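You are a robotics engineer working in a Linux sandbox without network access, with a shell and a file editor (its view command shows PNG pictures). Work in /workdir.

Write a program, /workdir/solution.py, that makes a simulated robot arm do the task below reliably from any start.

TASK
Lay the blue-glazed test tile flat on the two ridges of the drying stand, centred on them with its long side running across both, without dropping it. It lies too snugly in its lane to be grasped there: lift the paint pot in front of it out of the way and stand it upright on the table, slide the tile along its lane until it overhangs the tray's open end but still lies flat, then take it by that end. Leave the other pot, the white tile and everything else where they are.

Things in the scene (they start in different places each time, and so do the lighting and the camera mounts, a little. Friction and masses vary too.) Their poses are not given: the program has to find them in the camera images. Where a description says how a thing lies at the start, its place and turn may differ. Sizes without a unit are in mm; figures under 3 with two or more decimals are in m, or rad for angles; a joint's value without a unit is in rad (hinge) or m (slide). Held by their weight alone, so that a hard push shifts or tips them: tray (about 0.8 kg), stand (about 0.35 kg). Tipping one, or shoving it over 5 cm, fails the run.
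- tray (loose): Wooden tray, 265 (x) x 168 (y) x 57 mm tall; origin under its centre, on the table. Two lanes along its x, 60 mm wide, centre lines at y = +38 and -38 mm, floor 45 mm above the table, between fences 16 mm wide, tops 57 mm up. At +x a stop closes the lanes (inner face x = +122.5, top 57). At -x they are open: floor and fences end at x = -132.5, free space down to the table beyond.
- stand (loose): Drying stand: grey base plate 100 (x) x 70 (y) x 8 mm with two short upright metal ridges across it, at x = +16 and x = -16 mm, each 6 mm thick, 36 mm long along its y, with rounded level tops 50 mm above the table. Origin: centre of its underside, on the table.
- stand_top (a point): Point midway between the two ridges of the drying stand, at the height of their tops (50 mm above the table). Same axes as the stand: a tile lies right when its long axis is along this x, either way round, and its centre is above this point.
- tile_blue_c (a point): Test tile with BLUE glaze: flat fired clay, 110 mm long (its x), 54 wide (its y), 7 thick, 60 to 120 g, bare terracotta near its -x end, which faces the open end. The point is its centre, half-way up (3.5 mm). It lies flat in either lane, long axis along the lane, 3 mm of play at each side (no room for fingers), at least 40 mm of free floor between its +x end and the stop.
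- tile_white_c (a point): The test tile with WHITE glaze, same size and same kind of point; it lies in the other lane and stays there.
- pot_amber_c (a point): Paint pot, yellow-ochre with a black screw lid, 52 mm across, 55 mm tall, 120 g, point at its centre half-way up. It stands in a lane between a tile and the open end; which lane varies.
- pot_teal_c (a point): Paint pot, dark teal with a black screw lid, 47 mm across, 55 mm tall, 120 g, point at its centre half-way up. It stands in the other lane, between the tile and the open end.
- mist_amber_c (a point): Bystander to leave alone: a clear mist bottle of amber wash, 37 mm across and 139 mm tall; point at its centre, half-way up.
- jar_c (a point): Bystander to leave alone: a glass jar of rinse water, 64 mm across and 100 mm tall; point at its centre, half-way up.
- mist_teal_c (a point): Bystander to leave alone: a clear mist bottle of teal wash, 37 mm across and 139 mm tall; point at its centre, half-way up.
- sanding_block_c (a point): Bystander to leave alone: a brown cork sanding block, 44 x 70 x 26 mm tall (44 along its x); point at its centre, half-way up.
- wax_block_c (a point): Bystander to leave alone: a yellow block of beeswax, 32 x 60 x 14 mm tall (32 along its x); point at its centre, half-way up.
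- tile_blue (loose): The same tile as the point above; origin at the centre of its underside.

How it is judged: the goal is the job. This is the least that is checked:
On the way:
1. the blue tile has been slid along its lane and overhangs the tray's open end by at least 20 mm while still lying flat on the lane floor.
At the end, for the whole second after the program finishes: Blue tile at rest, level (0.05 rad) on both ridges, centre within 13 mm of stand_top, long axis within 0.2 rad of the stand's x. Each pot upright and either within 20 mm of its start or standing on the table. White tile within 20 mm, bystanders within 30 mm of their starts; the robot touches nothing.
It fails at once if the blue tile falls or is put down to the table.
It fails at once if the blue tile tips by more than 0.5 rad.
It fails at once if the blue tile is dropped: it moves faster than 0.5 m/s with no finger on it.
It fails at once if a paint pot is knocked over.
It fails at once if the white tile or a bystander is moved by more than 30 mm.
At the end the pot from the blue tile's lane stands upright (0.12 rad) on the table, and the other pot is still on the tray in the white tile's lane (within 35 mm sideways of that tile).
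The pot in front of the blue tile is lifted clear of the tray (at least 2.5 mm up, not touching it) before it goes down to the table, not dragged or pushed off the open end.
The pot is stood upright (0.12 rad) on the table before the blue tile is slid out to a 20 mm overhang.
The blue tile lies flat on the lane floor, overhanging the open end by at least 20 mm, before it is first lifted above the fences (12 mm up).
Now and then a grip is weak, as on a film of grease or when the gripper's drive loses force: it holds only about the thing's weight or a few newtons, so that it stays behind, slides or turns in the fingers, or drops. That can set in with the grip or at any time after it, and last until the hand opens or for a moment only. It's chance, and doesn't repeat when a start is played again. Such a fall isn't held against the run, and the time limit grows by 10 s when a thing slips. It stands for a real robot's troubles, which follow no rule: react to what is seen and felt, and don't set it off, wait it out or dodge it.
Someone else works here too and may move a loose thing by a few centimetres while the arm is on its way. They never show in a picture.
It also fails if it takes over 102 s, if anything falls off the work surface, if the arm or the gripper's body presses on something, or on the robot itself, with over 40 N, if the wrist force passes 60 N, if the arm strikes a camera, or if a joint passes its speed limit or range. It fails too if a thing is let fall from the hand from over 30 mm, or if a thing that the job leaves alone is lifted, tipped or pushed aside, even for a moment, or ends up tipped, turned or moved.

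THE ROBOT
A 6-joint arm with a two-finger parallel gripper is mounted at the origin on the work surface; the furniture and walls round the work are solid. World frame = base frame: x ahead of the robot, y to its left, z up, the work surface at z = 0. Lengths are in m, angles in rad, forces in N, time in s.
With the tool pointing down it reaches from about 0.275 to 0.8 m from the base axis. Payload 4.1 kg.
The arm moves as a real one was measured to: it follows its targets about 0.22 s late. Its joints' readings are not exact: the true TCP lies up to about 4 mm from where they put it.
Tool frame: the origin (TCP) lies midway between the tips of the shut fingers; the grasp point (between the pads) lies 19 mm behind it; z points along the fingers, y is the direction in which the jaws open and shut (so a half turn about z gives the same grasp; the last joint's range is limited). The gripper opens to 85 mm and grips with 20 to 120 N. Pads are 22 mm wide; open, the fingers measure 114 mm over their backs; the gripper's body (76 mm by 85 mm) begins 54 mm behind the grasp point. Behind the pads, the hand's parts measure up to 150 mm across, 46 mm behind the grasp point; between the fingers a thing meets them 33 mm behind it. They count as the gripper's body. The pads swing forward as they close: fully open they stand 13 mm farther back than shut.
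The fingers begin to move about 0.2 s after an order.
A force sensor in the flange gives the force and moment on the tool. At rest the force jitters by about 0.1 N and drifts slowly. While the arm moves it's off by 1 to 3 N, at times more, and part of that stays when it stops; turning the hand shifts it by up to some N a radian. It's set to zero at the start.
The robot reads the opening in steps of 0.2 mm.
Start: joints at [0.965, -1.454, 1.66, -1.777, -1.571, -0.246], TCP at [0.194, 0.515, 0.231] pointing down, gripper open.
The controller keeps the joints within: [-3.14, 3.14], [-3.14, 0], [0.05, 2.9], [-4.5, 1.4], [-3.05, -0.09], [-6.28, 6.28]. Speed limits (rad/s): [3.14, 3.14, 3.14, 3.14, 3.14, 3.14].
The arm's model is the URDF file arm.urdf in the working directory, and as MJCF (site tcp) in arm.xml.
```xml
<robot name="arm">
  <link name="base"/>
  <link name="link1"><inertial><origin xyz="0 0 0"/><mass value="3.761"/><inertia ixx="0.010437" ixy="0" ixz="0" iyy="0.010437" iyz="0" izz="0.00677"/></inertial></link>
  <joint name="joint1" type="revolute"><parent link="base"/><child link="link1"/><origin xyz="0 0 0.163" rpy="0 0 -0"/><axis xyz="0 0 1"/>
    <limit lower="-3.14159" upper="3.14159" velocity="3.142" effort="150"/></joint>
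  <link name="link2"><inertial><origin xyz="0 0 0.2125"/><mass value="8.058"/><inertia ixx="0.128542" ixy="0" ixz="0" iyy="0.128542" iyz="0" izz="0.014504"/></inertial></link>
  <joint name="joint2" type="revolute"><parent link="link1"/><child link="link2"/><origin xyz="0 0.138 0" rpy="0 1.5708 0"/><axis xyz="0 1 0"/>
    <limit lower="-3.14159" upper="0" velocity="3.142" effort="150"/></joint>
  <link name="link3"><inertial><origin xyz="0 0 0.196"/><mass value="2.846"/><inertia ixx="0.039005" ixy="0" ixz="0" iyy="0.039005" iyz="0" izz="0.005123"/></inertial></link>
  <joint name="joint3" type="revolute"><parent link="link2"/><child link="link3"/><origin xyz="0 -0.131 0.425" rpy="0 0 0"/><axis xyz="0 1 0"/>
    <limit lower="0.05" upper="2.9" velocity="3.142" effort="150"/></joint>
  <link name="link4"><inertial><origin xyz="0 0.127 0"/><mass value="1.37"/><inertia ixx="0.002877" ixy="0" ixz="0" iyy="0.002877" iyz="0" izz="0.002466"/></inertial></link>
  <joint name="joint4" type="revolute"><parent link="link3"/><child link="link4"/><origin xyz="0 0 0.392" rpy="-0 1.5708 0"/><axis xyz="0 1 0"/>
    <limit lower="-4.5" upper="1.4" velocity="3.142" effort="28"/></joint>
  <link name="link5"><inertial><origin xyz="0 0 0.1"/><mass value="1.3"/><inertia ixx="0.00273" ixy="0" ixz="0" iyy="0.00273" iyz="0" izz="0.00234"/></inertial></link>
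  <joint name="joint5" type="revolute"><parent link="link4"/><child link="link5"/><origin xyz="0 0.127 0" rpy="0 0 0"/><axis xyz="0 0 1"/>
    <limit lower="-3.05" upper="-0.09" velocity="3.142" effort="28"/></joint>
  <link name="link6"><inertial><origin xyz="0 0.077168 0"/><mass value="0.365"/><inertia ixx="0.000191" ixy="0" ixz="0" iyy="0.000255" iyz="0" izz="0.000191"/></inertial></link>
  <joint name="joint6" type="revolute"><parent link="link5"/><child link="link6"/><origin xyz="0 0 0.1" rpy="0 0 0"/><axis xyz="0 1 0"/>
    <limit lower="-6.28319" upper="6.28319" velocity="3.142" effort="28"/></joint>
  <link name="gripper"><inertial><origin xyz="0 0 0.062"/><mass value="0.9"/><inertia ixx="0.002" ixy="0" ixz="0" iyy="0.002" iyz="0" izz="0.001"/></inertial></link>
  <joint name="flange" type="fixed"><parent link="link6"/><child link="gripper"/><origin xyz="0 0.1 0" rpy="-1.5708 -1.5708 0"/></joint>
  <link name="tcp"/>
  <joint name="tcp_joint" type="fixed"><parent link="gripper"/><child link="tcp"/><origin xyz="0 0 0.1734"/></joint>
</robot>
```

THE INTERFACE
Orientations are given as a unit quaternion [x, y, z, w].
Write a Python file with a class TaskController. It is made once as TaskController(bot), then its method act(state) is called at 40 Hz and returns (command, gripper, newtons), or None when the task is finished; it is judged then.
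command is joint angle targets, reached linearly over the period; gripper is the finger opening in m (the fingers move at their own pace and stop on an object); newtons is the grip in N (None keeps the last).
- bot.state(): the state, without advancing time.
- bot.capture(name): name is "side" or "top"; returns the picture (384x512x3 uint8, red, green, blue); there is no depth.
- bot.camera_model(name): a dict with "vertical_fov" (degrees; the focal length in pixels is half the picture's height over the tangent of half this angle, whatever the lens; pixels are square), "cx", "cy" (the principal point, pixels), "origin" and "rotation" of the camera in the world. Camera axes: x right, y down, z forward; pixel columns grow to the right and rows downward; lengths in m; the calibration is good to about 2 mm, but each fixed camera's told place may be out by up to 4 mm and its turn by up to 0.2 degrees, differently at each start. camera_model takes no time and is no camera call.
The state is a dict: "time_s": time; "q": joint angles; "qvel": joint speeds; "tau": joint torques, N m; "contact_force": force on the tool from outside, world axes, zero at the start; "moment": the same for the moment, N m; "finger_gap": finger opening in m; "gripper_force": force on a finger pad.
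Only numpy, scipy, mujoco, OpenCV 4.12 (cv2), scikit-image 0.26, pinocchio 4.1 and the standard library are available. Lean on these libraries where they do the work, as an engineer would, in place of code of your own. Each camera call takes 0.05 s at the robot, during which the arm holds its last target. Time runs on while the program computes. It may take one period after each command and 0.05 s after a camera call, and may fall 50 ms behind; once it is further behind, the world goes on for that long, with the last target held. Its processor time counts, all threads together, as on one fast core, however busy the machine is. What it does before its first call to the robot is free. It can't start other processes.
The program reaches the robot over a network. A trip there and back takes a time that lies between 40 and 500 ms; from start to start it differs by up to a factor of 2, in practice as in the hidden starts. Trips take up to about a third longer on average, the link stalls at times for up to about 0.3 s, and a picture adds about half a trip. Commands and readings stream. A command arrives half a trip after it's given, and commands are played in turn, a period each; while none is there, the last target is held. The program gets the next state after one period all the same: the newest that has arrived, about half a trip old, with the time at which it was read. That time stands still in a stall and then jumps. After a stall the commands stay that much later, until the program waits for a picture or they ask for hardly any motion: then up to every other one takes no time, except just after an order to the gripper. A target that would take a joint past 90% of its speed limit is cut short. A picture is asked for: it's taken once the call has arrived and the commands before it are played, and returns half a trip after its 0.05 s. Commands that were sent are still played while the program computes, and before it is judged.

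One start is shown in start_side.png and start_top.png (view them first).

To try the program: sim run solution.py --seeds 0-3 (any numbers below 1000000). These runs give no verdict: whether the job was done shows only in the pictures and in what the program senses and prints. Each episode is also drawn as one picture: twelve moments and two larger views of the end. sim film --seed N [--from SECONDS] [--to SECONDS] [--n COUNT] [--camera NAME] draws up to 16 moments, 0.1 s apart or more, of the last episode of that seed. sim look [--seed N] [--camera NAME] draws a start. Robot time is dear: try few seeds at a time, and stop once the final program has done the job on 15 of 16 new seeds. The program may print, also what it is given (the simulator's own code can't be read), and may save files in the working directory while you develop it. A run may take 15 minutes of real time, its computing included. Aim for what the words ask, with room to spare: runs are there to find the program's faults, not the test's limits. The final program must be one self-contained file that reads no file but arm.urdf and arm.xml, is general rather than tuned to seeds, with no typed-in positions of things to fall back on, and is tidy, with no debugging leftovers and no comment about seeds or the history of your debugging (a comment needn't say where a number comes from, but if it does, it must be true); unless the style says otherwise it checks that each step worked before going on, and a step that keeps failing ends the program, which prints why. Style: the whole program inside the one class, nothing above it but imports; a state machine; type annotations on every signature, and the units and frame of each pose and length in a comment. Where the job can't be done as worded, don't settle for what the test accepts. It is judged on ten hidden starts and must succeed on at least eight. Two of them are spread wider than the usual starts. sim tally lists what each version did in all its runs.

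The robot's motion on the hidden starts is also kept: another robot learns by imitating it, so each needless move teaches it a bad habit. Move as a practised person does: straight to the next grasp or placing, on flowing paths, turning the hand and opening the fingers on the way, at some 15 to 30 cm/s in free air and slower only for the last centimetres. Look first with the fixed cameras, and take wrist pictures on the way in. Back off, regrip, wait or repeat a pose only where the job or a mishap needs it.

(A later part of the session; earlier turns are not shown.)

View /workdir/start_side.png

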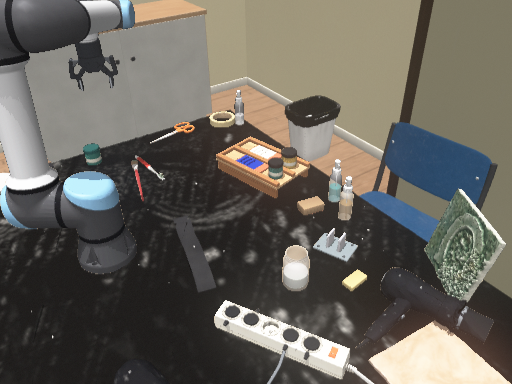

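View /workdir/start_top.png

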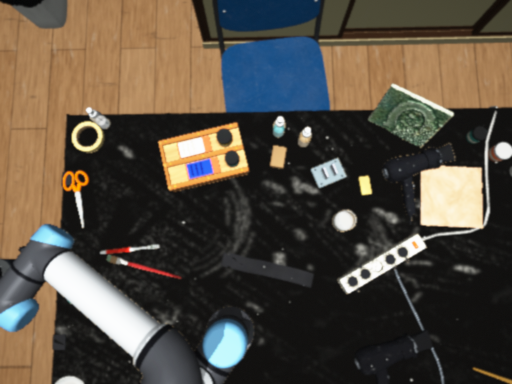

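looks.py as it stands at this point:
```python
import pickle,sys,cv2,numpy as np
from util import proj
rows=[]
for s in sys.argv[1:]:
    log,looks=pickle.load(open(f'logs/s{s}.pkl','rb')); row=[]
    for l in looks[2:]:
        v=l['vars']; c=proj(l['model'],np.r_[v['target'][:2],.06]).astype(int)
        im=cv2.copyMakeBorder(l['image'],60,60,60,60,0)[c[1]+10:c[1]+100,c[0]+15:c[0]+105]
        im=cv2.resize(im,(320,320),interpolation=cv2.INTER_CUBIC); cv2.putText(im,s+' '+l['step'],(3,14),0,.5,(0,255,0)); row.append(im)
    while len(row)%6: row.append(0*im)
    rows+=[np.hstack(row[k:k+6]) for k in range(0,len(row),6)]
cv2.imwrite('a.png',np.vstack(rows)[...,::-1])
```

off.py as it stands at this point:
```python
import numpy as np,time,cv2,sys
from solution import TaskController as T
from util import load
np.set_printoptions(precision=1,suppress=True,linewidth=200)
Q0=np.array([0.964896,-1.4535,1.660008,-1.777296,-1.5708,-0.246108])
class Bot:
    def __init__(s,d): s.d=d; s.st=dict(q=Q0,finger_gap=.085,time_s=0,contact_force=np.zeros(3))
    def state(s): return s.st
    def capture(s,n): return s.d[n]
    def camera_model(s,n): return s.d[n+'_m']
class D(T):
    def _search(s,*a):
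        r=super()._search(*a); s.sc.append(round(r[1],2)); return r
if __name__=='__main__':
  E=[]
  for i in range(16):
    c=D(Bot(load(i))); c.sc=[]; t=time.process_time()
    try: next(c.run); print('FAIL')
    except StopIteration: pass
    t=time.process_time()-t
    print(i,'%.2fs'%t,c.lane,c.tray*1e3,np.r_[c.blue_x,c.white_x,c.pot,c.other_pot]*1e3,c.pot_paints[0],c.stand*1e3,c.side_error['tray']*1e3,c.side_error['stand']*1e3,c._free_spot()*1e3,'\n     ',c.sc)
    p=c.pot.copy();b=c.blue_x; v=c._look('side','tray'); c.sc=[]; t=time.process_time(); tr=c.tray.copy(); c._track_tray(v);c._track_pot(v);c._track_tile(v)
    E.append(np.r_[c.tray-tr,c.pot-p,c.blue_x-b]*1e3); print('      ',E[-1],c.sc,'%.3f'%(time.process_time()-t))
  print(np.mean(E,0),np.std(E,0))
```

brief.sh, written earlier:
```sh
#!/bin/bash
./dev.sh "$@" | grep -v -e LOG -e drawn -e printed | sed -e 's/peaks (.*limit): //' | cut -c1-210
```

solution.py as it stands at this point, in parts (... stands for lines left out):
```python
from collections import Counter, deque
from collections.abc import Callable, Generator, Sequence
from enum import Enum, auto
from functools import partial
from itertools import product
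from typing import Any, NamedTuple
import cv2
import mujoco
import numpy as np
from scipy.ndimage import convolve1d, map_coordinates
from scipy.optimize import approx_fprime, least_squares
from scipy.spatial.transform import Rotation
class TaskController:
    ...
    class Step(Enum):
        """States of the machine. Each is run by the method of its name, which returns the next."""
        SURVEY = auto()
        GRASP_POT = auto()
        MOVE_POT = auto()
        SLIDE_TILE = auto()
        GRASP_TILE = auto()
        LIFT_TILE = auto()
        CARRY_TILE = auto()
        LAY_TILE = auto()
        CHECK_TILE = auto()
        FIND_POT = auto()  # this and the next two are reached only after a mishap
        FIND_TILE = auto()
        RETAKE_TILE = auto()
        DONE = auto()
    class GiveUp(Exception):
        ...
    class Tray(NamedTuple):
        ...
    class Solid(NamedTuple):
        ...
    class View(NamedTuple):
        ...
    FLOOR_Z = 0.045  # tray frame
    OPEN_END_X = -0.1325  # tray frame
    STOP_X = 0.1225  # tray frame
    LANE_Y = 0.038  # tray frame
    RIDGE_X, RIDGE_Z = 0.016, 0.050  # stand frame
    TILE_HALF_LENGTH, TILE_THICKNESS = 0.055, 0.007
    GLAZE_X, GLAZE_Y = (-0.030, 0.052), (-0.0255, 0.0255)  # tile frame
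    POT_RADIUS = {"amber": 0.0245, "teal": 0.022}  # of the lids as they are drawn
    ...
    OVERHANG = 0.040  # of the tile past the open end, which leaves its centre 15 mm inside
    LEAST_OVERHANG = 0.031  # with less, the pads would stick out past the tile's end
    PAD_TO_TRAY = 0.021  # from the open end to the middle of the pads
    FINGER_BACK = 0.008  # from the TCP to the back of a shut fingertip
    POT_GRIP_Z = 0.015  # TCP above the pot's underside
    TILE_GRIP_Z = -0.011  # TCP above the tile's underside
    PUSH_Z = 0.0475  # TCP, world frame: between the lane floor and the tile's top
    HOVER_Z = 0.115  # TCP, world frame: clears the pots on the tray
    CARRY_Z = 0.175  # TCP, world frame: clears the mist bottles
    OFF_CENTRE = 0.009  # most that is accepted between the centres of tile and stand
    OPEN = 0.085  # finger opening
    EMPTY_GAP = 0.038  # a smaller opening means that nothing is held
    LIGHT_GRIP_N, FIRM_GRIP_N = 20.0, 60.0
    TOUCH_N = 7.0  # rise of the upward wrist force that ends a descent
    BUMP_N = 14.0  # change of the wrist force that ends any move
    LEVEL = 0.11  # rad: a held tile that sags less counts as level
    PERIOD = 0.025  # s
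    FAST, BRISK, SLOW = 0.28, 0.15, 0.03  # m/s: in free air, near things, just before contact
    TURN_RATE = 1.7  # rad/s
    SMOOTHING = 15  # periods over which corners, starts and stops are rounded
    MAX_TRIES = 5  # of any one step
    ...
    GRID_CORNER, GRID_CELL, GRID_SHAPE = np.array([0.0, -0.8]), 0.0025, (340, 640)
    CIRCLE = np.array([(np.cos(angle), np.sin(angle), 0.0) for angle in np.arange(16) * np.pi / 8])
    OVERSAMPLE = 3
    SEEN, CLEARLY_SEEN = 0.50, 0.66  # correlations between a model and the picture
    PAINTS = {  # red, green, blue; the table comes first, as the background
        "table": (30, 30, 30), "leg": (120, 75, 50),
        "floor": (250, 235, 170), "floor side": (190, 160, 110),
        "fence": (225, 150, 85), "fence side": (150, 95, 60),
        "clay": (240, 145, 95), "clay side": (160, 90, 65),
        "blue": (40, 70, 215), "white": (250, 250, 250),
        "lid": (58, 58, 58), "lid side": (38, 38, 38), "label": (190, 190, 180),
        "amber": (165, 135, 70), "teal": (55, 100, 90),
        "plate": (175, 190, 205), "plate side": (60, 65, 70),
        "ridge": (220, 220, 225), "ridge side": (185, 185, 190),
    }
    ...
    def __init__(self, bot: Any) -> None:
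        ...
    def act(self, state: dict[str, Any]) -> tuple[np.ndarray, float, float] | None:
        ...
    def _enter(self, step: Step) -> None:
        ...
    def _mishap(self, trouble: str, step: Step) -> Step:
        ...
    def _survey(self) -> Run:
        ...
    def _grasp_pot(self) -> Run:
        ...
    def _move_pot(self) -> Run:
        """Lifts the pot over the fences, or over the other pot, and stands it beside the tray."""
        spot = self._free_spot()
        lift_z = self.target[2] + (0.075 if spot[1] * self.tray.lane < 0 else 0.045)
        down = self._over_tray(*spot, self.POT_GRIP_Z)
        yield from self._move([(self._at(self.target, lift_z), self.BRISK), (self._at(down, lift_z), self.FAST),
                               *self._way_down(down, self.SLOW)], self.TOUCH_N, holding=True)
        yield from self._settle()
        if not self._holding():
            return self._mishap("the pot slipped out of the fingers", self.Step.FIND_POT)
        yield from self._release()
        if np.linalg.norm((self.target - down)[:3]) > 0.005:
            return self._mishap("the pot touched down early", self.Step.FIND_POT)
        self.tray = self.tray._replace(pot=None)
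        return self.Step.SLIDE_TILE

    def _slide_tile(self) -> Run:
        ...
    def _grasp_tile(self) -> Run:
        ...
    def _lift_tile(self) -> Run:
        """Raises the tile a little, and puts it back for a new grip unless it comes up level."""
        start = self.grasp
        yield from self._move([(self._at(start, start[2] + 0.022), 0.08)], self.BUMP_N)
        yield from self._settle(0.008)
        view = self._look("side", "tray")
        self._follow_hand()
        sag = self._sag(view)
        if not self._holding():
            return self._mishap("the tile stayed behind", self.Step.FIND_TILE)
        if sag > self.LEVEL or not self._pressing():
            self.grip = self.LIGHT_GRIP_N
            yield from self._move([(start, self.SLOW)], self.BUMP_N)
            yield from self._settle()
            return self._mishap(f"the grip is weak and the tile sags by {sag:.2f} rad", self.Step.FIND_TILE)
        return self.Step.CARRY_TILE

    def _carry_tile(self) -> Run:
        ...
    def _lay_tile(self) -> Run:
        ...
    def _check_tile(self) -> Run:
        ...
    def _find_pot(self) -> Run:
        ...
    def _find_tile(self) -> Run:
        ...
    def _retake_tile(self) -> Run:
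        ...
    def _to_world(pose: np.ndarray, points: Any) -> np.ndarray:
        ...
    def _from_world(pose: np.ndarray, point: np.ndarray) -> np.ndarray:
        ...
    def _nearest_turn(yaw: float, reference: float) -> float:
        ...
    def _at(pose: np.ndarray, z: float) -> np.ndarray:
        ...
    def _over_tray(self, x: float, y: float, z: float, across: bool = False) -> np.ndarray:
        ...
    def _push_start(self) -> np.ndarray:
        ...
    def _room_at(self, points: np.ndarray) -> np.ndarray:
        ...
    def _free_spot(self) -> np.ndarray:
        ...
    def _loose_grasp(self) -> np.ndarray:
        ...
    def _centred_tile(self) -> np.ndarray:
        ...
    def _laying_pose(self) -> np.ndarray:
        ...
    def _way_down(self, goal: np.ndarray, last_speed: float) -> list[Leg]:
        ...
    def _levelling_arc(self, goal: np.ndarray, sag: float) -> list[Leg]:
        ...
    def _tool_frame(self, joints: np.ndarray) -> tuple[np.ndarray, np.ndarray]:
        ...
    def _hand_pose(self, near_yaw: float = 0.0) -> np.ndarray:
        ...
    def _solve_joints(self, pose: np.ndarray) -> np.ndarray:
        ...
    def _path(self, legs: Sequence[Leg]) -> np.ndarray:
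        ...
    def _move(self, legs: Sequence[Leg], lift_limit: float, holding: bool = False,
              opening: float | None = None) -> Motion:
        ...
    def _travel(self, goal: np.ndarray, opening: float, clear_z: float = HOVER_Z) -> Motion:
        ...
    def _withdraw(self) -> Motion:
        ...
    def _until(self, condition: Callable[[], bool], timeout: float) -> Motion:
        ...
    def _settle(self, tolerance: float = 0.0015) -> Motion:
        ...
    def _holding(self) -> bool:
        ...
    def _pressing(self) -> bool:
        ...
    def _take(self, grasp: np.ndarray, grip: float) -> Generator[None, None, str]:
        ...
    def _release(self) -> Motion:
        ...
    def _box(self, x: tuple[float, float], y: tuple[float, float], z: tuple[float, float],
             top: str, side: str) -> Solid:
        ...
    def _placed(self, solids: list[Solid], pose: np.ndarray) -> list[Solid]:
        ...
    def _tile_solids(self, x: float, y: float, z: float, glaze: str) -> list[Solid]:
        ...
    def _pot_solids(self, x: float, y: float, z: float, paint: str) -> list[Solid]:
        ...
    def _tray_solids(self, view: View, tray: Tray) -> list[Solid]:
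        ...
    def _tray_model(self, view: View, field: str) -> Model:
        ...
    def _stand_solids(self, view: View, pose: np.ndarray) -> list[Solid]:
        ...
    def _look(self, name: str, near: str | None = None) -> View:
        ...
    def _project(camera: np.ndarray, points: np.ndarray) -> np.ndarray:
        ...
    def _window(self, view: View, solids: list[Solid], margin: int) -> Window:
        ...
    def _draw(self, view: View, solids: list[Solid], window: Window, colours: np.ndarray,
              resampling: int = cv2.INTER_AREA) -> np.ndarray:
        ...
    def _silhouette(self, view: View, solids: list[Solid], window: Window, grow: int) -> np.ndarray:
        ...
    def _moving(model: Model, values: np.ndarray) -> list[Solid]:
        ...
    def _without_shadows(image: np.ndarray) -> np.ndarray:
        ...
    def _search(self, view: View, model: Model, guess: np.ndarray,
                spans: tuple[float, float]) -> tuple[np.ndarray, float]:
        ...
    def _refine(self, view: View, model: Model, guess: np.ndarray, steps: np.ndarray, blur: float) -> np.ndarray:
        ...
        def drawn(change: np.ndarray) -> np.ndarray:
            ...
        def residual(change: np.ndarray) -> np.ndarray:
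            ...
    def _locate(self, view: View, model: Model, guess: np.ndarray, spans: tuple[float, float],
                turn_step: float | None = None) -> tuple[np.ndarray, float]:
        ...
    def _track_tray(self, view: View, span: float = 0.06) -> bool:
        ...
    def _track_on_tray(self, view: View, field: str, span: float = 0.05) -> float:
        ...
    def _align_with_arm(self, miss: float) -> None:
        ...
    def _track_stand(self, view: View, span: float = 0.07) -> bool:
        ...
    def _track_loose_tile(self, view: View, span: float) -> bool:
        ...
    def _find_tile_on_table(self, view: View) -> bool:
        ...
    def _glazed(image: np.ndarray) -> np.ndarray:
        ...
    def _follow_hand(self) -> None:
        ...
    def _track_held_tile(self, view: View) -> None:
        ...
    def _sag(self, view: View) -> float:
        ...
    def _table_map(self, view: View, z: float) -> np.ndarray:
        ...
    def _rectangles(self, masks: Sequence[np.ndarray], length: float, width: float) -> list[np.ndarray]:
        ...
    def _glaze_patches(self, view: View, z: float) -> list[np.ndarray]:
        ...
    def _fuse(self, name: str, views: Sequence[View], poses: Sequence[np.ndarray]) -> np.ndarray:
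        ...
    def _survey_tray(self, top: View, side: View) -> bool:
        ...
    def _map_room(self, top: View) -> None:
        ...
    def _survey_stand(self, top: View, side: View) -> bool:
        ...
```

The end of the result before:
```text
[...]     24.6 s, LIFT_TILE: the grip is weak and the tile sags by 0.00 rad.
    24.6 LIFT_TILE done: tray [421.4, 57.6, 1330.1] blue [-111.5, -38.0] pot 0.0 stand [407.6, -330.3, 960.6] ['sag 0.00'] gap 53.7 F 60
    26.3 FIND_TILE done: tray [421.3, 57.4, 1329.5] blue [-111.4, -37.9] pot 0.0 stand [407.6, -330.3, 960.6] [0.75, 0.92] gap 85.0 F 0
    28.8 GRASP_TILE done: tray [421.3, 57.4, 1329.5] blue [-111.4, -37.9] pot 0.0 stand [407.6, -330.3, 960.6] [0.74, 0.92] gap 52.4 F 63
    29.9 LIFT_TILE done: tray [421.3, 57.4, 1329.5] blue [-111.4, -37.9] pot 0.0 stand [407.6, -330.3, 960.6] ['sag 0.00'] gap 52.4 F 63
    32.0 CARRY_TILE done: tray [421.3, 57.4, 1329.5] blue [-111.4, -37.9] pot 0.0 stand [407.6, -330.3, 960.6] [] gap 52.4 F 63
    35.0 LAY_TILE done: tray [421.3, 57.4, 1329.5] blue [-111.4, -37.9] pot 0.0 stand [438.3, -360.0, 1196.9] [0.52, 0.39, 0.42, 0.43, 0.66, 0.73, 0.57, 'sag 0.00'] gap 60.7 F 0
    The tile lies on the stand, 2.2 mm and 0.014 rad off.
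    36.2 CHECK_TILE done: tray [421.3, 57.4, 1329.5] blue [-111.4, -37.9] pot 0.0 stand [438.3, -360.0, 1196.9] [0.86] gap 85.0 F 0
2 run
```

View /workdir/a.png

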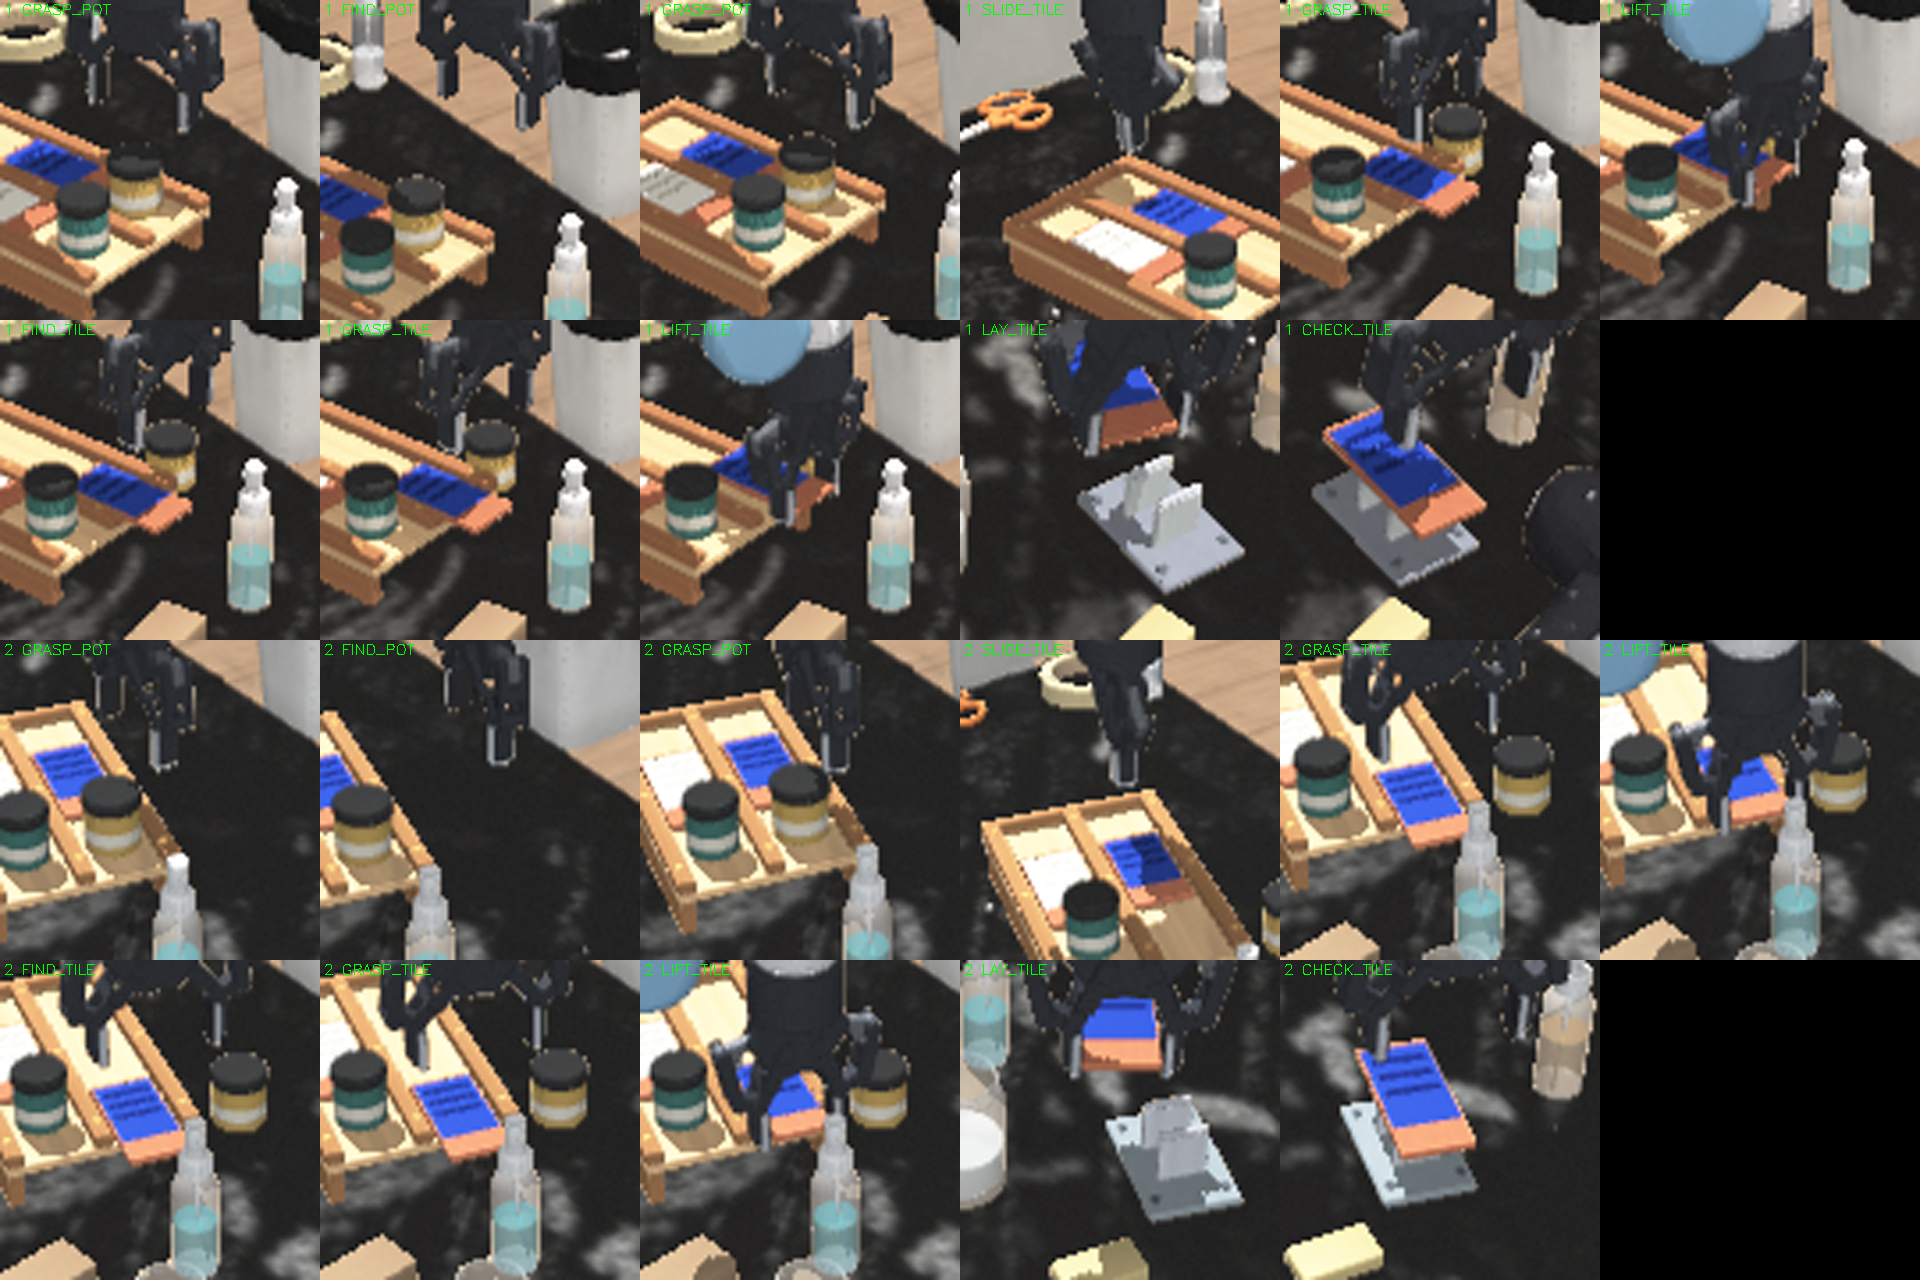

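```bash
cd /workdir; sed -i 's/self.tray.lane < 0 else 0.045/self.tray.lane < 0 else 0.055/' solution.py
cat > fC.py <<'E'
_B2=TaskController
class TaskController(_B2):
    def _pressing(s): return super()._pressing() or (s.step.name=='LIFT_TILE' and s.tries[s.step]==1)
    def _hook(s,r):
        q,g,n=r
        if s.step.name=='LIFT_TILE' and s.tries[s.step]==1 and g==0: g=.05398
        if s.step.name=='CARRY_TILE' and s.tries[s.step]==1:
            s._k=getattr(s,'_k',0)+1
            if 55<s._k<=55+LEN: g=GAP
        return q,g,n
E
for a in "11 2 .0545" "9 3 .0545" "3 4 .0542"; do set -- $a; (echo "LEN=$2;GAP=$3"; cat fC.py) > f.py; ./brief.sh $1 f.py | grep -v -e SURVEY -e _POT -e SLIDE | sed 's/tray.*stand/ /'; done; python looks.py 11 9 3
```

View /workdir/a.png

```text
seed 11: ran (24.85 s, 0.5 s of it while the program computed)
  {'wrist_N': 11.51, 'joint_speed': 0.62}
    15.4 GRASP_TILE done:   [366.4, -242.9, 1274.2] [0.72, 0.94] gap 52.6 F 62
    16.5 LIFT_TILE done:   [366.4, -242.9, 1274.2] ['sag 0.00'] gap 54.1 F 16
    19.3 CARRY_TILE done:   [366.4, -242.9, 1274.2] [] gap 52.4 F 62
    The tile has slipped and sags by 0.00 rad; levelling it on the far ridge.
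    22.3 LAY_TILE done:   [366.2, -243.1, 1269.4] [0.86, 'sag 0.00'] gap 57.1 F 0
    The tile lies on the stand, 6.3 mm and 0.060 rad off.
    23.5 CHECK_TILE done:   [366.2, -243.1, 1269.4] [0.84] gap 85.0 F 0
1 run
seed 9: ran (45.29 s, 1.02 s of it while the program computed)
  {'wrist_N': 7.99, 'joint_speed': 0.48}
    24.7 GRASP_TILE done:   [546.8, -233.1, 1914.4] [0.85, 0.86] gap 52.6 F 58
    27.0 s, LIFT_TILE: the grip is weak and the tile sags by 0.15 rad.
    27.0 LIFT_TILE done:   [546.8, -233.1, 1914.4] ['sag 0.15'] gap 53.9 F 1
    28.4 FIND_TILE done:   [546.8, -233.1, 1914.4] [0.86, 0.9] gap 85.0 F 0
    30.7 GRASP_TILE done:   [546.8, -233.1, 1914.4] [0.87, 0.9] gap 52.4 F 62
    31.6 LIFT_TILE done:   [546.8, -233.1, 1914.4] ['sag 0.05'] gap 52.4 F 63
    33.5 s, CARRY_TILE: the tile slipped out of the fingers.
    33.5 CARRY_TILE done:   [546.8, -233.1, 1914.4] [] gap 37.5 F 0
    34.6 FIND_TILE done:   [546.8, -233.1, 1914.4] [0.64, 0.32, 0.4, 0.51, 0.53, 0.43, 0.35, 0.14, 0.34, 0.33, 0.36, 0.37, 0.3, 0.25, 0.24, 0.69, 0.5
    37.7 RETAKE_TILE done:   [546.8, -233.1, 1914.4] [] gap 52.0 F 62
    38.6 LIFT_TILE done:   [546.8, -233.1, 1914.4] ['sag 0.00'] gap 51.8 F 62
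    40.3 CARRY_TILE done:   [546.8, -233.1, 1914.4] [] gap 51.8 F 62
    42.4 LAY_TILE done:   [545.7, -233.0, 1938.5] [0.85, 'sag 0.00'] gap 57.5 F 0
    43.4 s, CHECK_TILE: the tile is not seen on the stand.
    43.4 CHECK_TILE done:   [545.7, -233.0, 1938.5] [0.15, 0.17, 0.16, 0.16, 0.14, 0.11, 0.06] gap 85.0 F 0
    43.9 FIND_TILE done:   [545.7, -233.0, 1938.5] [0.64, 0.33, 0.4, 0.51, 0.53, 0.43, 0.36, 0.14, 0.16, 0.17, 0.17, 0.17, 0.14, 0.11, 0.07, 0.76, 0.
    Gave up in RETAKE_TILE: the tile lies where the fingers cannot get at it.
1 run
seed 3: ran (37.33 s, 0.78 s of it while the program computed)
  {'wrist_N': 12.51, 'joint_speed': 0.47}
    15.8 GRASP_TILE done:   [552.5, -398.9, 1308.6] [0.73, 0.88] gap 52.4 F 57
    18.2 s, LIFT_TILE: the grip is weak and the tile sags by 0.15 rad.
    18.2 LIFT_TILE done:   [552.5, -398.9, 1308.6] ['sag 0.15'] gap 53.9 F 1
    19.8 FIND_TILE done:   [552.5, -398.9, 1308.6] [0.77, 0.87] gap 85.0 F 0
    22.2 GRASP_TILE done:   [552.5, -398.9, 1308.6] [0.75, 0.88] gap 52.4 F 64
    23.2 LIFT_TILE done:   [552.5, -398.9, 1308.6] ['sag 0.00'] gap 52.4 F 63
    25.2 s, CARRY_TILE: the tile slipped out of the fingers.
    25.2 CARRY_TILE done:   [552.5, -398.9, 1308.6] [] gap 37.3 F 0
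    26.4 FIND_TILE done:   [552.5, -398.9, 1308.6] [0.61, 0.36, 0.43, 0.52, 0.5, 0.43, 0.36, 0.33, 0.14, 0.15, 0.16, 0.14, 0.14, 0.14, 0.12, 0.79, 0.5
    29.6 RETAKE_TILE done:   [552.5, -398.9, 1308.6] [] gap 51.8 F 62
    30.6 LIFT_TILE done:   [552.5, -398.9, 1308.6] ['sag 0.00'] gap 51.8 F 63
    32.5 CARRY_TILE done:   [552.5, -398.9, 1308.6] [] gap 51.8 F 63
    34.8 LAY_TILE done:   [553.3, -398.4, 1327.5] [0.74, 'sag 0.00'] gap 55.4 F 0
    The tile lies on the stand, 0.4 mm and 0.017 rad off.
    35.9 CHECK_TILE done:   [553.3, -398.4, 1327.5] [0.86] gap 85.0 F 0
1 run
```

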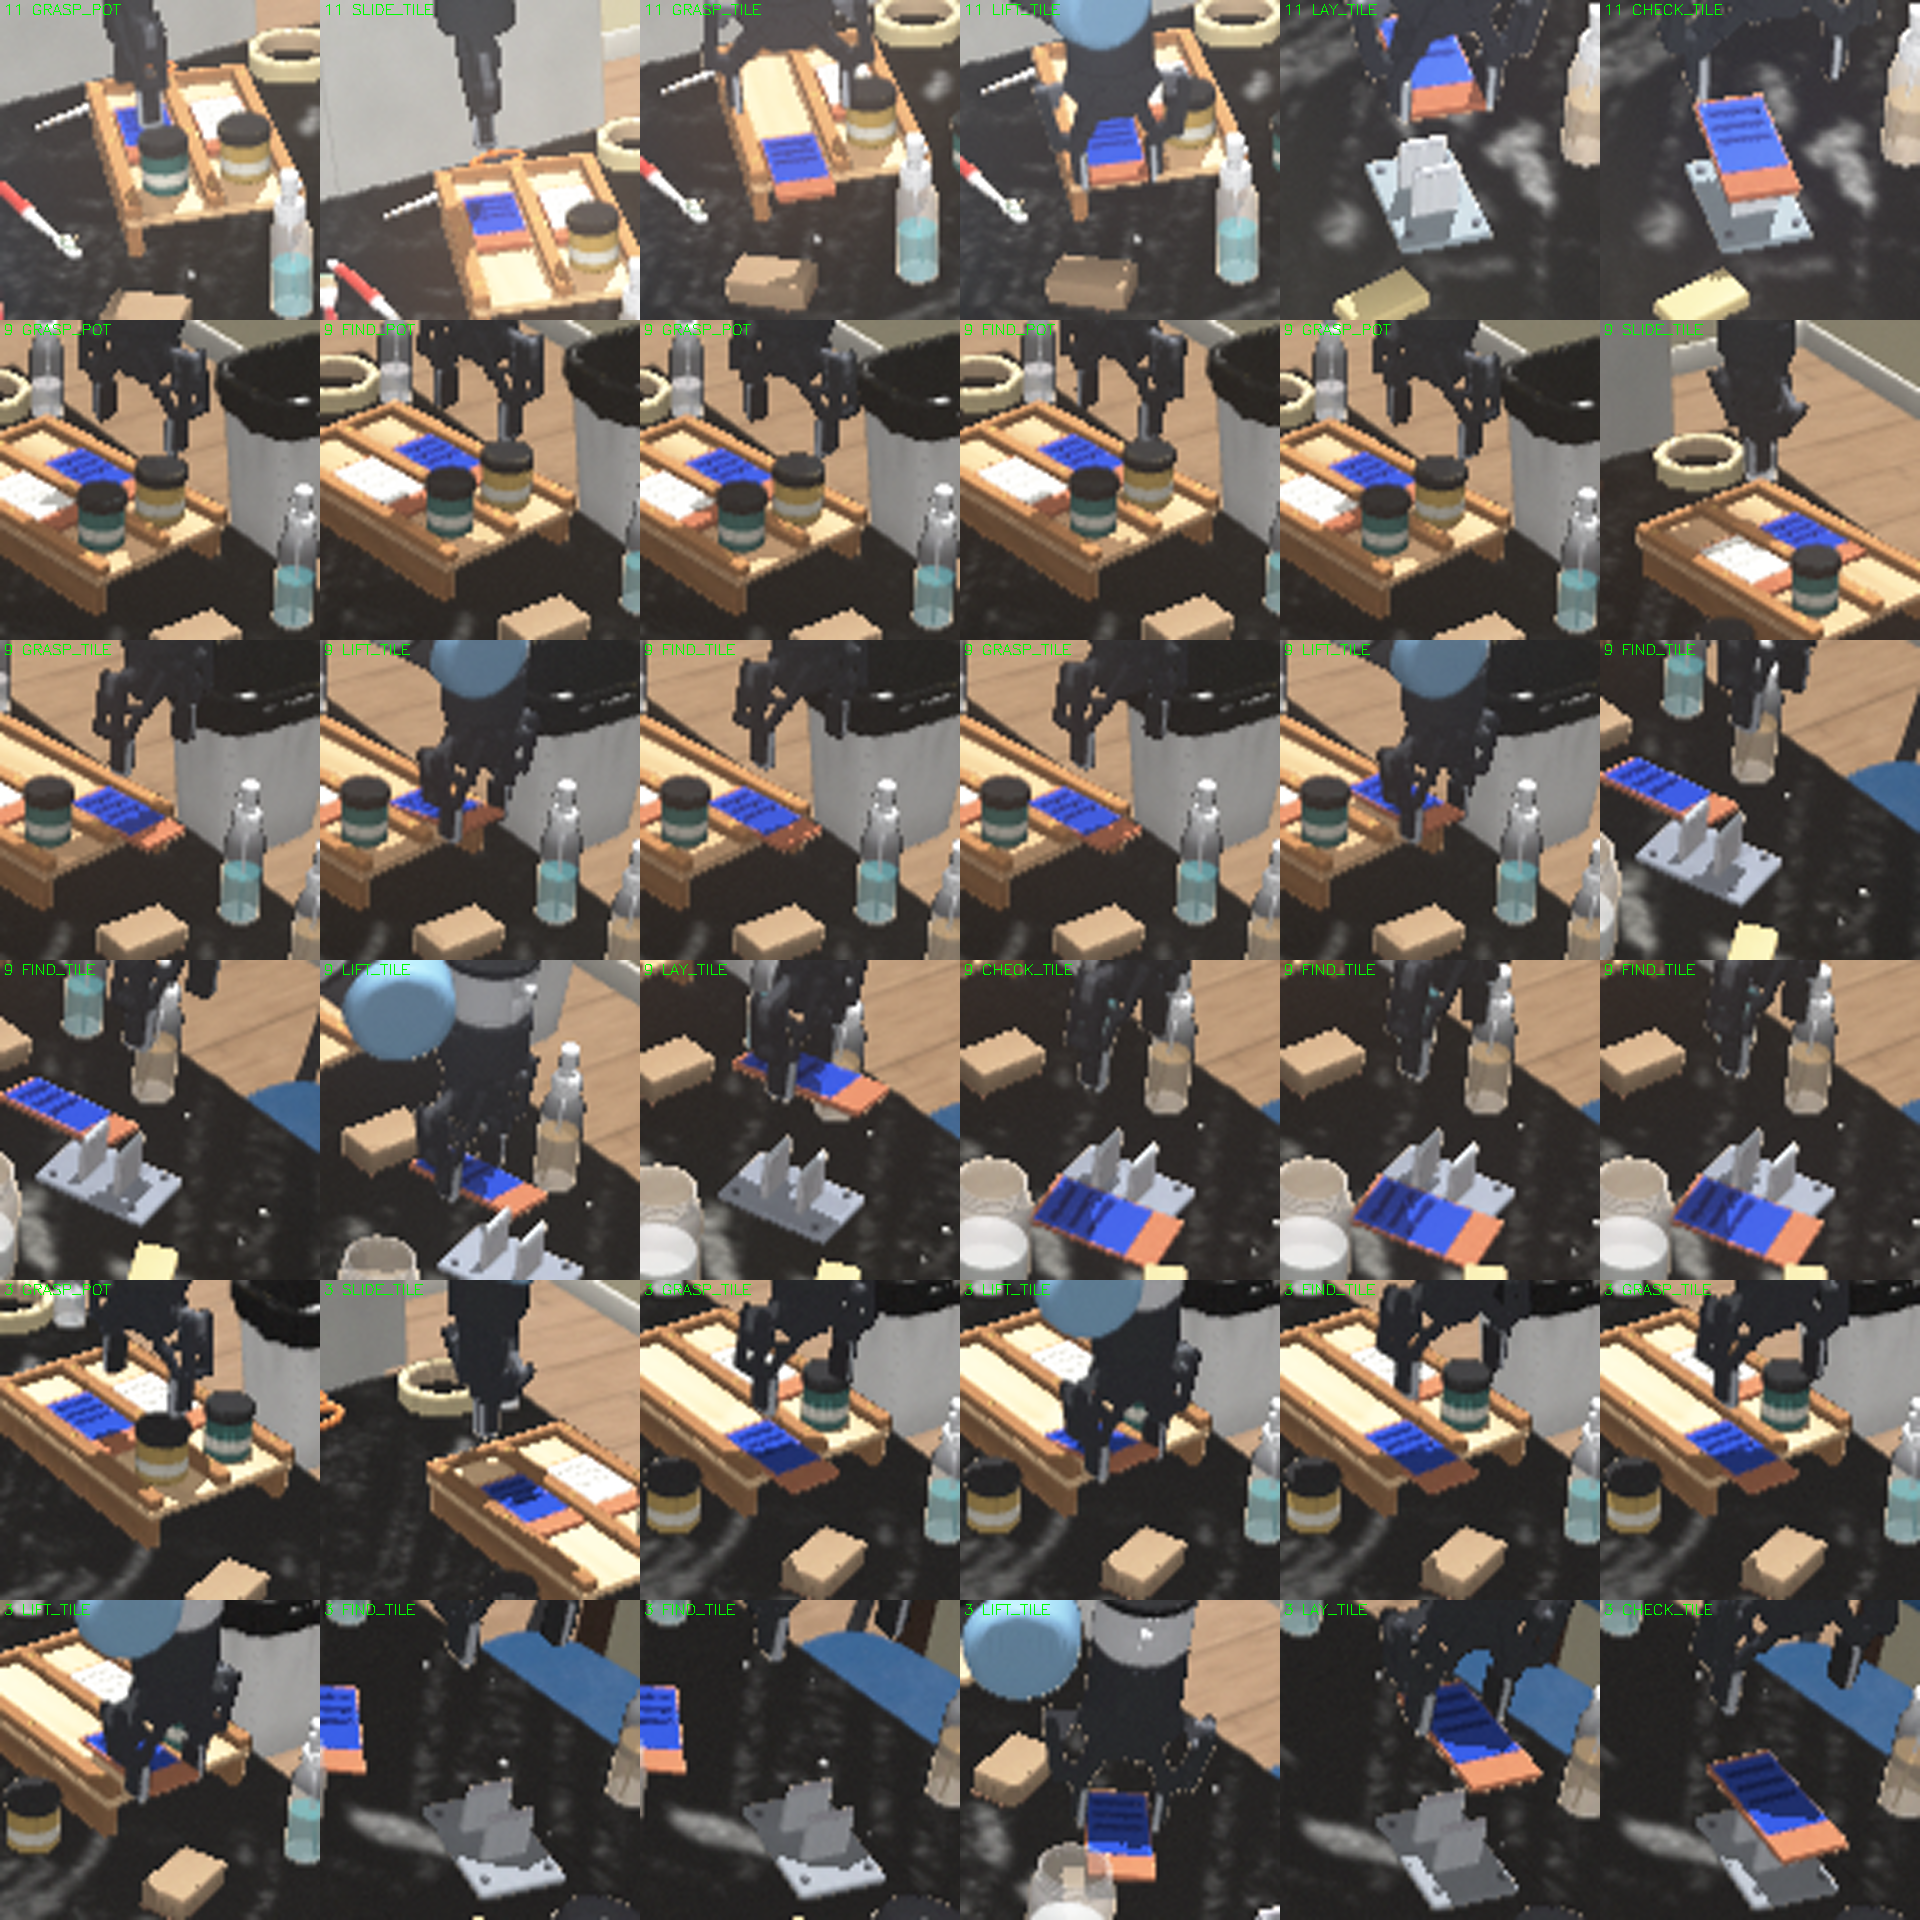

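```bash
cd /workdir; cat > tl.py <<'E'
import pickle,numpy as np,sys
from off import *
c=T(Bot({}))
log,looks=pickle.load(open(f'logs/s{sys.argv[1]}.pkl','rb'))
for l in log[::int(sys.argv[4])]:
    if float(sys.argv[2])<l[0]<float(sys.argv[3]): print('%.2f'%l[0],l[1],l[2][:3]*1e3,c._tool_frame(l[3]['q'])[0]*1e3,l[3]['contact_force'],(l[3]['moment']*1e3).round(),'%.1f %.1f'%(l[3]['finger_gap']*1e3,l[3]['gripper_force']),l[4])
E
python tl.py 9 3 9 5; python tl.py 9 41 43.4 3; sim film --seed 9 --from 41.7 --to 43.2 --n 12 --camera side; cp logs/s9.pkl logs/s9a.pkl
```

```text
3.12 GRASP_POT [624.2 114.7 115.3] [571.9 164.7 129.8] [-2.  -1.8  0.3] [ 1. -7. 30.] 85.0 0.0 0.085
3.24 GRASP_POT [625.1 113.9 115. ] [593.9 144.1 123.9] [-0.8 -1.7 -0.9] [-51. -72.  44.] 85.0 0.0 0.085
3.64 GRASP_POT [625.5 114.1 112.3] [623.7 115.2 115.3] [-1.9 -1.4 -0.2] [-15. -28.  43.] 85.0 0.0 0.085
3.77 GRASP_POT [626.6 114.6  99.8] [624.7 114.3 115. ] [-2.1 -1.8 -0.3] [-12. -25.  49.] 85.0 0.0 0.085
3.89 GRASP_POT [627.  114.8  82.2] [625.3 114.1 113.6] [-2.  -2.   0.2] [-8. -7. 40.] 85.0 0.0 0.085
4.03 GRASP_POT [627.  114.8  69. ] [626.2 114.4 106.1] [-1.9 -1.   0.7] [-11. -17.  29.] 85.0 0.0 0.085
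4.15 GRASP_POT [627.  114.8  62.2] [626.8 114.7  92.8] [-1.7 -1.5  0.3] [ -1. -23.  41.] 85.0 0.0 0.085
4.28 GRASP_POT [627.  114.8  60.1] [627.  114.8  79.2] [-2.  -1.4 -0.4] [ -2. -15.  42.] 85.0 0.0 0.085
4.40 GRASP_POT [627.  114.8  60. ] [627.  114.8  69.2] [-2.3 -1.5 -0.3] [-6. -7. 47.] 85.0 0.0 0.0
4.53 GRASP_POT [627.  114.8  60. ] [627.  114.8  63.6] [-1.8 -1.8  0.1] [ 4.  4. 49.] 85.0 0.0 0.0
4.65 GRASP_POT [627.  114.8  60. ] [627.  114.8  61.2] [-1.7 -1.9  0.3] [ 3. -5. 49.] 85.0 0.0 0.0
4.78 GRASP_POT [627.  114.8  60. ] [627.  114.8  60.4] [-1.6 -2.   0.4] [11. -4. 54.] 73.9 0.0 0.0
4.90 GRASP_POT [627.  114.8  60. ] [627.  114.8  60.1] [-1.7 -1.9  0.3] [ 3.  3. 51.] 56.2 0.0 0.0
5.02 MOVE_POT [627.  114.8  60.8] [627.1 114.8  60.2] [-2.5 -1.9  2.7] [ 24. 128.  43.] 49.2 20.5 0.0
5.15 MOVE_POT [627.  114.8  69.1] [627.1 114.8  60.2] [-1.7 -1.7  1.6] [ 37. -78.  58.] 49.2 20.6 0.0
5.28 MOVE_POT [627.  114.8  86.3] [626.9 114.8  60.4] [-1.8 -2.  -0.8] [-22. -23.  54.] 49.6 7.8 0.0
5.40 MOVE_POT [627.  114.8 105. ] [626.8 114.8  64.6] [-1.2 -2.1 -2. ] [-46. -33.  49.] 49.6 7.2 0.0
5.53 MOVE_POT [625.5 114.6 122.9] [627.  114.8  75.7] [-2.1 -2.1 -1.1] [-60. -30.  59.] 49.6 6.2 0.0
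5.65 MOVE_POT [610.4 111.8 133.4] [627.2 114.8  91.5] [-1.9 -2.2 -1.3] [-57. -31.  60.] 49.4 4.9 0.0
5.78 MOVE_POT [585.6 107.2 135. ] [626.4 114.6 108.9] [-1.  -2.1 -0.6] [ 10. -88.  42.] 37.3 0.0 0.0
5.90 MOVE_POT [585.6 107.2 135. ] [618.5 113.1 123.2] [-0.2 -1.3 -0.3] [  16. -176.   44.] 17.3 0.0 0.0
6.01 MOVE_POT [585.6 107.2 135. ] [603.7 110.4 130.3] [-1.5 -1.7 -0.2] [-30.  85.  36.] 0.9 0.0 0.0
6.14 MOVE_POT [585.6 107.2 135. ] [592.  108.3 133.7] [-1.6 -1.8 -0.4] [-17.  55.  39.] 0.0 0.0 0.0
6.27 MOVE_POT [585.6 107.2 135. ] [587.9 107.6 134.6] [-1.2 -1.9 -0.5] [-20.  13.  37.] 0.0 0.0 0.0
6.38 FIND_POT [585.6 107.2 135. ] [586.4 107.3 134.9] [-1.7 -2.1 -0.8] [-6. -5. 47.] 0.0 0.0 0.085
6.53 FIND_POT [585.6 107.2 135. ] [585.9 107.2 134.9] [-1.2 -2.  -0.6] [-6. -9. 46.] 0.0 0.0 0.085
6.65 FIND_POT [585.6 107.2 135. ] [585.7 107.2 135. ] [-1.5 -1.7 -0.6] [ 2. -3. 46.] 2.3 0.0 0.085
6.78 FIND_POT [585.6 107.2 136. ] [585.7 107.2 135. ] [-1.2 -1.8 -0.6] [ -6. -24.  46.] 20.9 0.0 0.085
6.89 FIND_POT [585.6 107.2 139. ] [585.6 107.2 135. ] [-1.3 -2.  -0.6] [-8. -9. 40.] 38.3 0.0 0.085
7.03 FIND_POT [585.6 107.2 140. ] [585.6 107.2 135.5] [-1.5 -2.  -1.1] [-13. -18.  49.] 58.1 0.0 0.085
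7.41 GRASP_POT [588.1 107.8 138.5] [585.6 107.2 139.6] [-1.7 -1.8 -0.7] [ -8. -20.  49.] 85.0 0.0 0.085
7.53 GRASP_POT [603.7 111.9 128.8] [585.7 107.2 139.9] [-1.8 -1.8 -0.9] [-10.  -3.  57.] 85.0 0.0 0.085
7.66 GRASP_POT [621.9 116.7 117.6] [587.7 107.7 138.8] [-3.  -2.3  0.2] [-27.  79.  58.] 85.0 0.0 0.085
7.77 GRASP_POT [626.  117.7 115. ] [595.5 109.7 134.4] [-2.9 -1.7  0.4] [-27.  80.  56.] 85.0 0.0 0.085
8.15 GRASP_POT [626.  117.8 114.2] [623.7 117.1 116.4] [-2.1 -1.7 -0.2] [  3. -39.  53.] 85.0 0.0 0.085
8.28 GRASP_POT [626.  117.8 105.9] [625.2 117.6 115.4] [-2.3 -1.9 -0.2] [ 13. -17.  59.] 85.0 0.0 0.085
8.40 GRASP_POT [626.  117.8  88.9] [625.8 117.7 114.4] [-2.3 -1.7  0. ] [ -1. -25.  52.] 85.0 0.0 0.085
8.53 GRASP_POT [626.  117.8  73.3] [626.  117.7 109.5] [-2.5 -2.1  0.7] [  7. -11.  50.] 85.0 0.0 0.085
8.64 GRASP_POT [626.  117.8  64.2] [626.2 117.8  99.2] [-2.1 -1.6  0.3] [ -5. -10.  48.] 85.0 0.0 0.085
8.77 GRASP_POT [626.  117.8  60.5] [626.2 117.8  85.1] [-2.  -1.5  0.1] [ -2. -14.  48.] 85.0 0.0 0.085
8.90 GRASP_POT [626.  117.8  60. ] [626.1 117.8  72.7] [-1.1 -1.7 -0.3] [  2. -10.  45.] 85.0 0.0 0.085
41.02 LAY_TILE [ 535.7 -235.6   88.2] [ 546.3 -233.2  114.1] [-4.6 -0.7 -0.8] [-11. -51.  86.] 51.8 62.5 0.0
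41.10 LAY_TILE [ 534.9 -235.8   77.5] [ 545.  -233.5  111.7] [-4.1  0.1 -0.2] [  5. -60.  76.] 51.8 62.5 0.0
41.17 LAY_TILE [ 534.8 -235.8   67.8] [ 542.7 -234.1  107.1] [-4.4 -0.8 -0.1] [ -0. -24.  69.] 51.8 62.5 0.0
41.25 LAY_TILE [ 534.8 -235.8   61. ] [ 540.2 -234.7  100.5] [-4.8 -0.9 -0.6] [-12.  -2.  82.] 51.8 62.5 0.0
41.33 LAY_TILE [ 534.8 -235.8   57.3] [ 538.1 -235.3   92.2] [-4.7 -0.5 -0.8] [-2. 13. 72.] 51.8 62.5 0.0
41.39 LAY_TILE [ 534.8 -235.8   54.9] [ 536.8 -235.5   84.1] [-4.6 -0.1 -1.1] [-7.  6. 74.] 51.8 62.5 0.0
41.48 LAY_TILE [ 534.8 -235.8   52.6] [ 535.8 -235.7   74.4] [-4.7 -0.1 -1.6] [-7.  6. 91.] 51.8 62.5 0.0
41.55 LAY_TILE [ 534.8 -235.8   50.6] [ 535.3 -235.8   67.4] [-4.4 -0.1 -1.3] [-15.  -6.  92.] 51.8 62.5 0.0
41.62 LAY_TILE [ 534.8 -235.8   49.2] [ 535.  -235.8   62.1] [-4.9 -0.5 -1.7] [-10. -17.  96.] 51.8 62.5 0.0
41.69 LAY_TILE [ 534.8 -235.8   48.6] [ 534.9 -235.8   58.5] [-4.2 -1.1 -1.3] [ -5. -13.  74.] 51.8 62.5 0.0
41.69 LAY_TILE [ 534.8 -235.8   48.5] [ 534.9 -235.8   58.5] [-4.2 -1.1 -1.3] [ -5. -13.  74.] 51.8 62.5 0.0
41.84 LAY_TILE [ 534.8 -235.8   48.5] [ 534.7 -235.8   52.8] [-4.4 -0.6 -0.9] [-15. -14.  86.] 51.8 62.5 0.0
41.92 LAY_TILE [ 534.8 -235.8   48.5] [ 534.7 -235.8   50.9] [-5.  -0.9 -1. ] [ -4. -20.  88.] 51.8 62.5 0.0
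41.98 LAY_TILE [ 534.8 -235.8   48.5] [ 534.7 -235.8   50. ] [-4.8 -1.  -1. ] [  8. -31.  70.] 51.8 62.5 0.0
42.07 LAY_TILE [ 534.8 -235.8   48.5] [ 534.7 -235.8   49.2] [-4.8 -1.1 -1.3] [ -7. -21.  78.] 51.8 62.5 0.085
42.13 LAY_TILE [ 534.8 -235.8   48.5] [ 534.7 -235.8   48.9] [-5.  -0.7 -0.6] [ -2. -11.  88.] 51.8 62.5 0.085
42.23 LAY_TILE [ 534.8 -235.8   48.5] [ 534.7 -235.8   48.7] [-4.9 -0.6  0.5] [64. 39. 90.] 51.8 62.7 0.085
42.30 LAY_TILE [ 534.8 -235.8   48.5] [ 534.7 -235.8   48.6] [-5.  -0.5  0.9] [83. 54. 90.] 51.8 62.7 0.085
42.38 CHECK_TILE [ 534.8 -235.8   48.6] [ 534.7 -235.8   48.5] [-4.8 -0.6  0.2] [ -4. -25.  87.] 57.5 0.0 0.085
42.45 CHECK_TILE [ 534.8 -235.8   49.7] [ 534.8 -235.8   48.5] [-4.7 -0.8  0.1] [ -8. -21.  82.] 68.4 0.0 0.085
42.52 CHECK_TILE [ 534.8 -235.8   54.9] [ 534.8 -235.8   48.5] [-4.7 -0.8  0.1] [-10. -29.  75.] 78.4 0.0 0.085
42.59 CHECK_TILE [ 534.8 -235.8   66.2] [ 534.8 -235.8   48.5] [-4.8 -0.8  0.3] [-10. -33.  82.] 84.8 0.0 0.085
42.67 CHECK_TILE [ 534.8 -235.8   81.6] [ 534.7 -235.8   48.8] [-4.8 -0.8 -0.3] [-17. -13.  77.] 85.0 0.0 0.085
42.75 CHECK_TILE [ 534.8 -235.8   98. ] [ 534.6 -235.8   50.6] [-4.7 -0.9 -1.3] [-12. -19.  79.] 85.0 0.0 0.085
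42.83 CHECK_TILE [ 534.8 -235.8  114.2] [ 534.6 -235.8   55.3] [-4.5 -0.7 -1.5] [-18. -11.  83.] 85.0 0.0 0.085
42.90 CHECK_TILE [ 534.8 -235.8  128.1] [ 534.7 -235.8   63.9] [-4.2 -0.9 -2.2] [-27. -24.  81.] 85.0 0.0 0.085
42.98 CHECK_TILE [ 534.8 -235.8  136.6] [ 534.9 -236.    75.8] [-4.4 -0.3 -0.6] [-36. -17.  80.] 85.0 0.0 0.085
43.05 CHECK_TILE [ 534.8 -235.8  139.6] [ 535.1 -236.1   89.7] [-4.8 -0.8 -1.6] [-43. -17.  78.] 85.0 0.0 0.085
43.12 CHECK_TILE [ 534.8 -235.8  140. ] [ 535.2 -236.2  104.1] [-4.3 -0.8 -0.9] [-28. -12.  78.] 85.0 0.0 0.085
43.39 RETAKE_TILE [ 534.8 -235.8  140. ] [ 535.1 -236.1  134.9] [-4.9 -0.4 -0.2] [-19. -23.  82.] 85.0 0.0 0.085
picture: /workdir/pics/part_1_9.png
```

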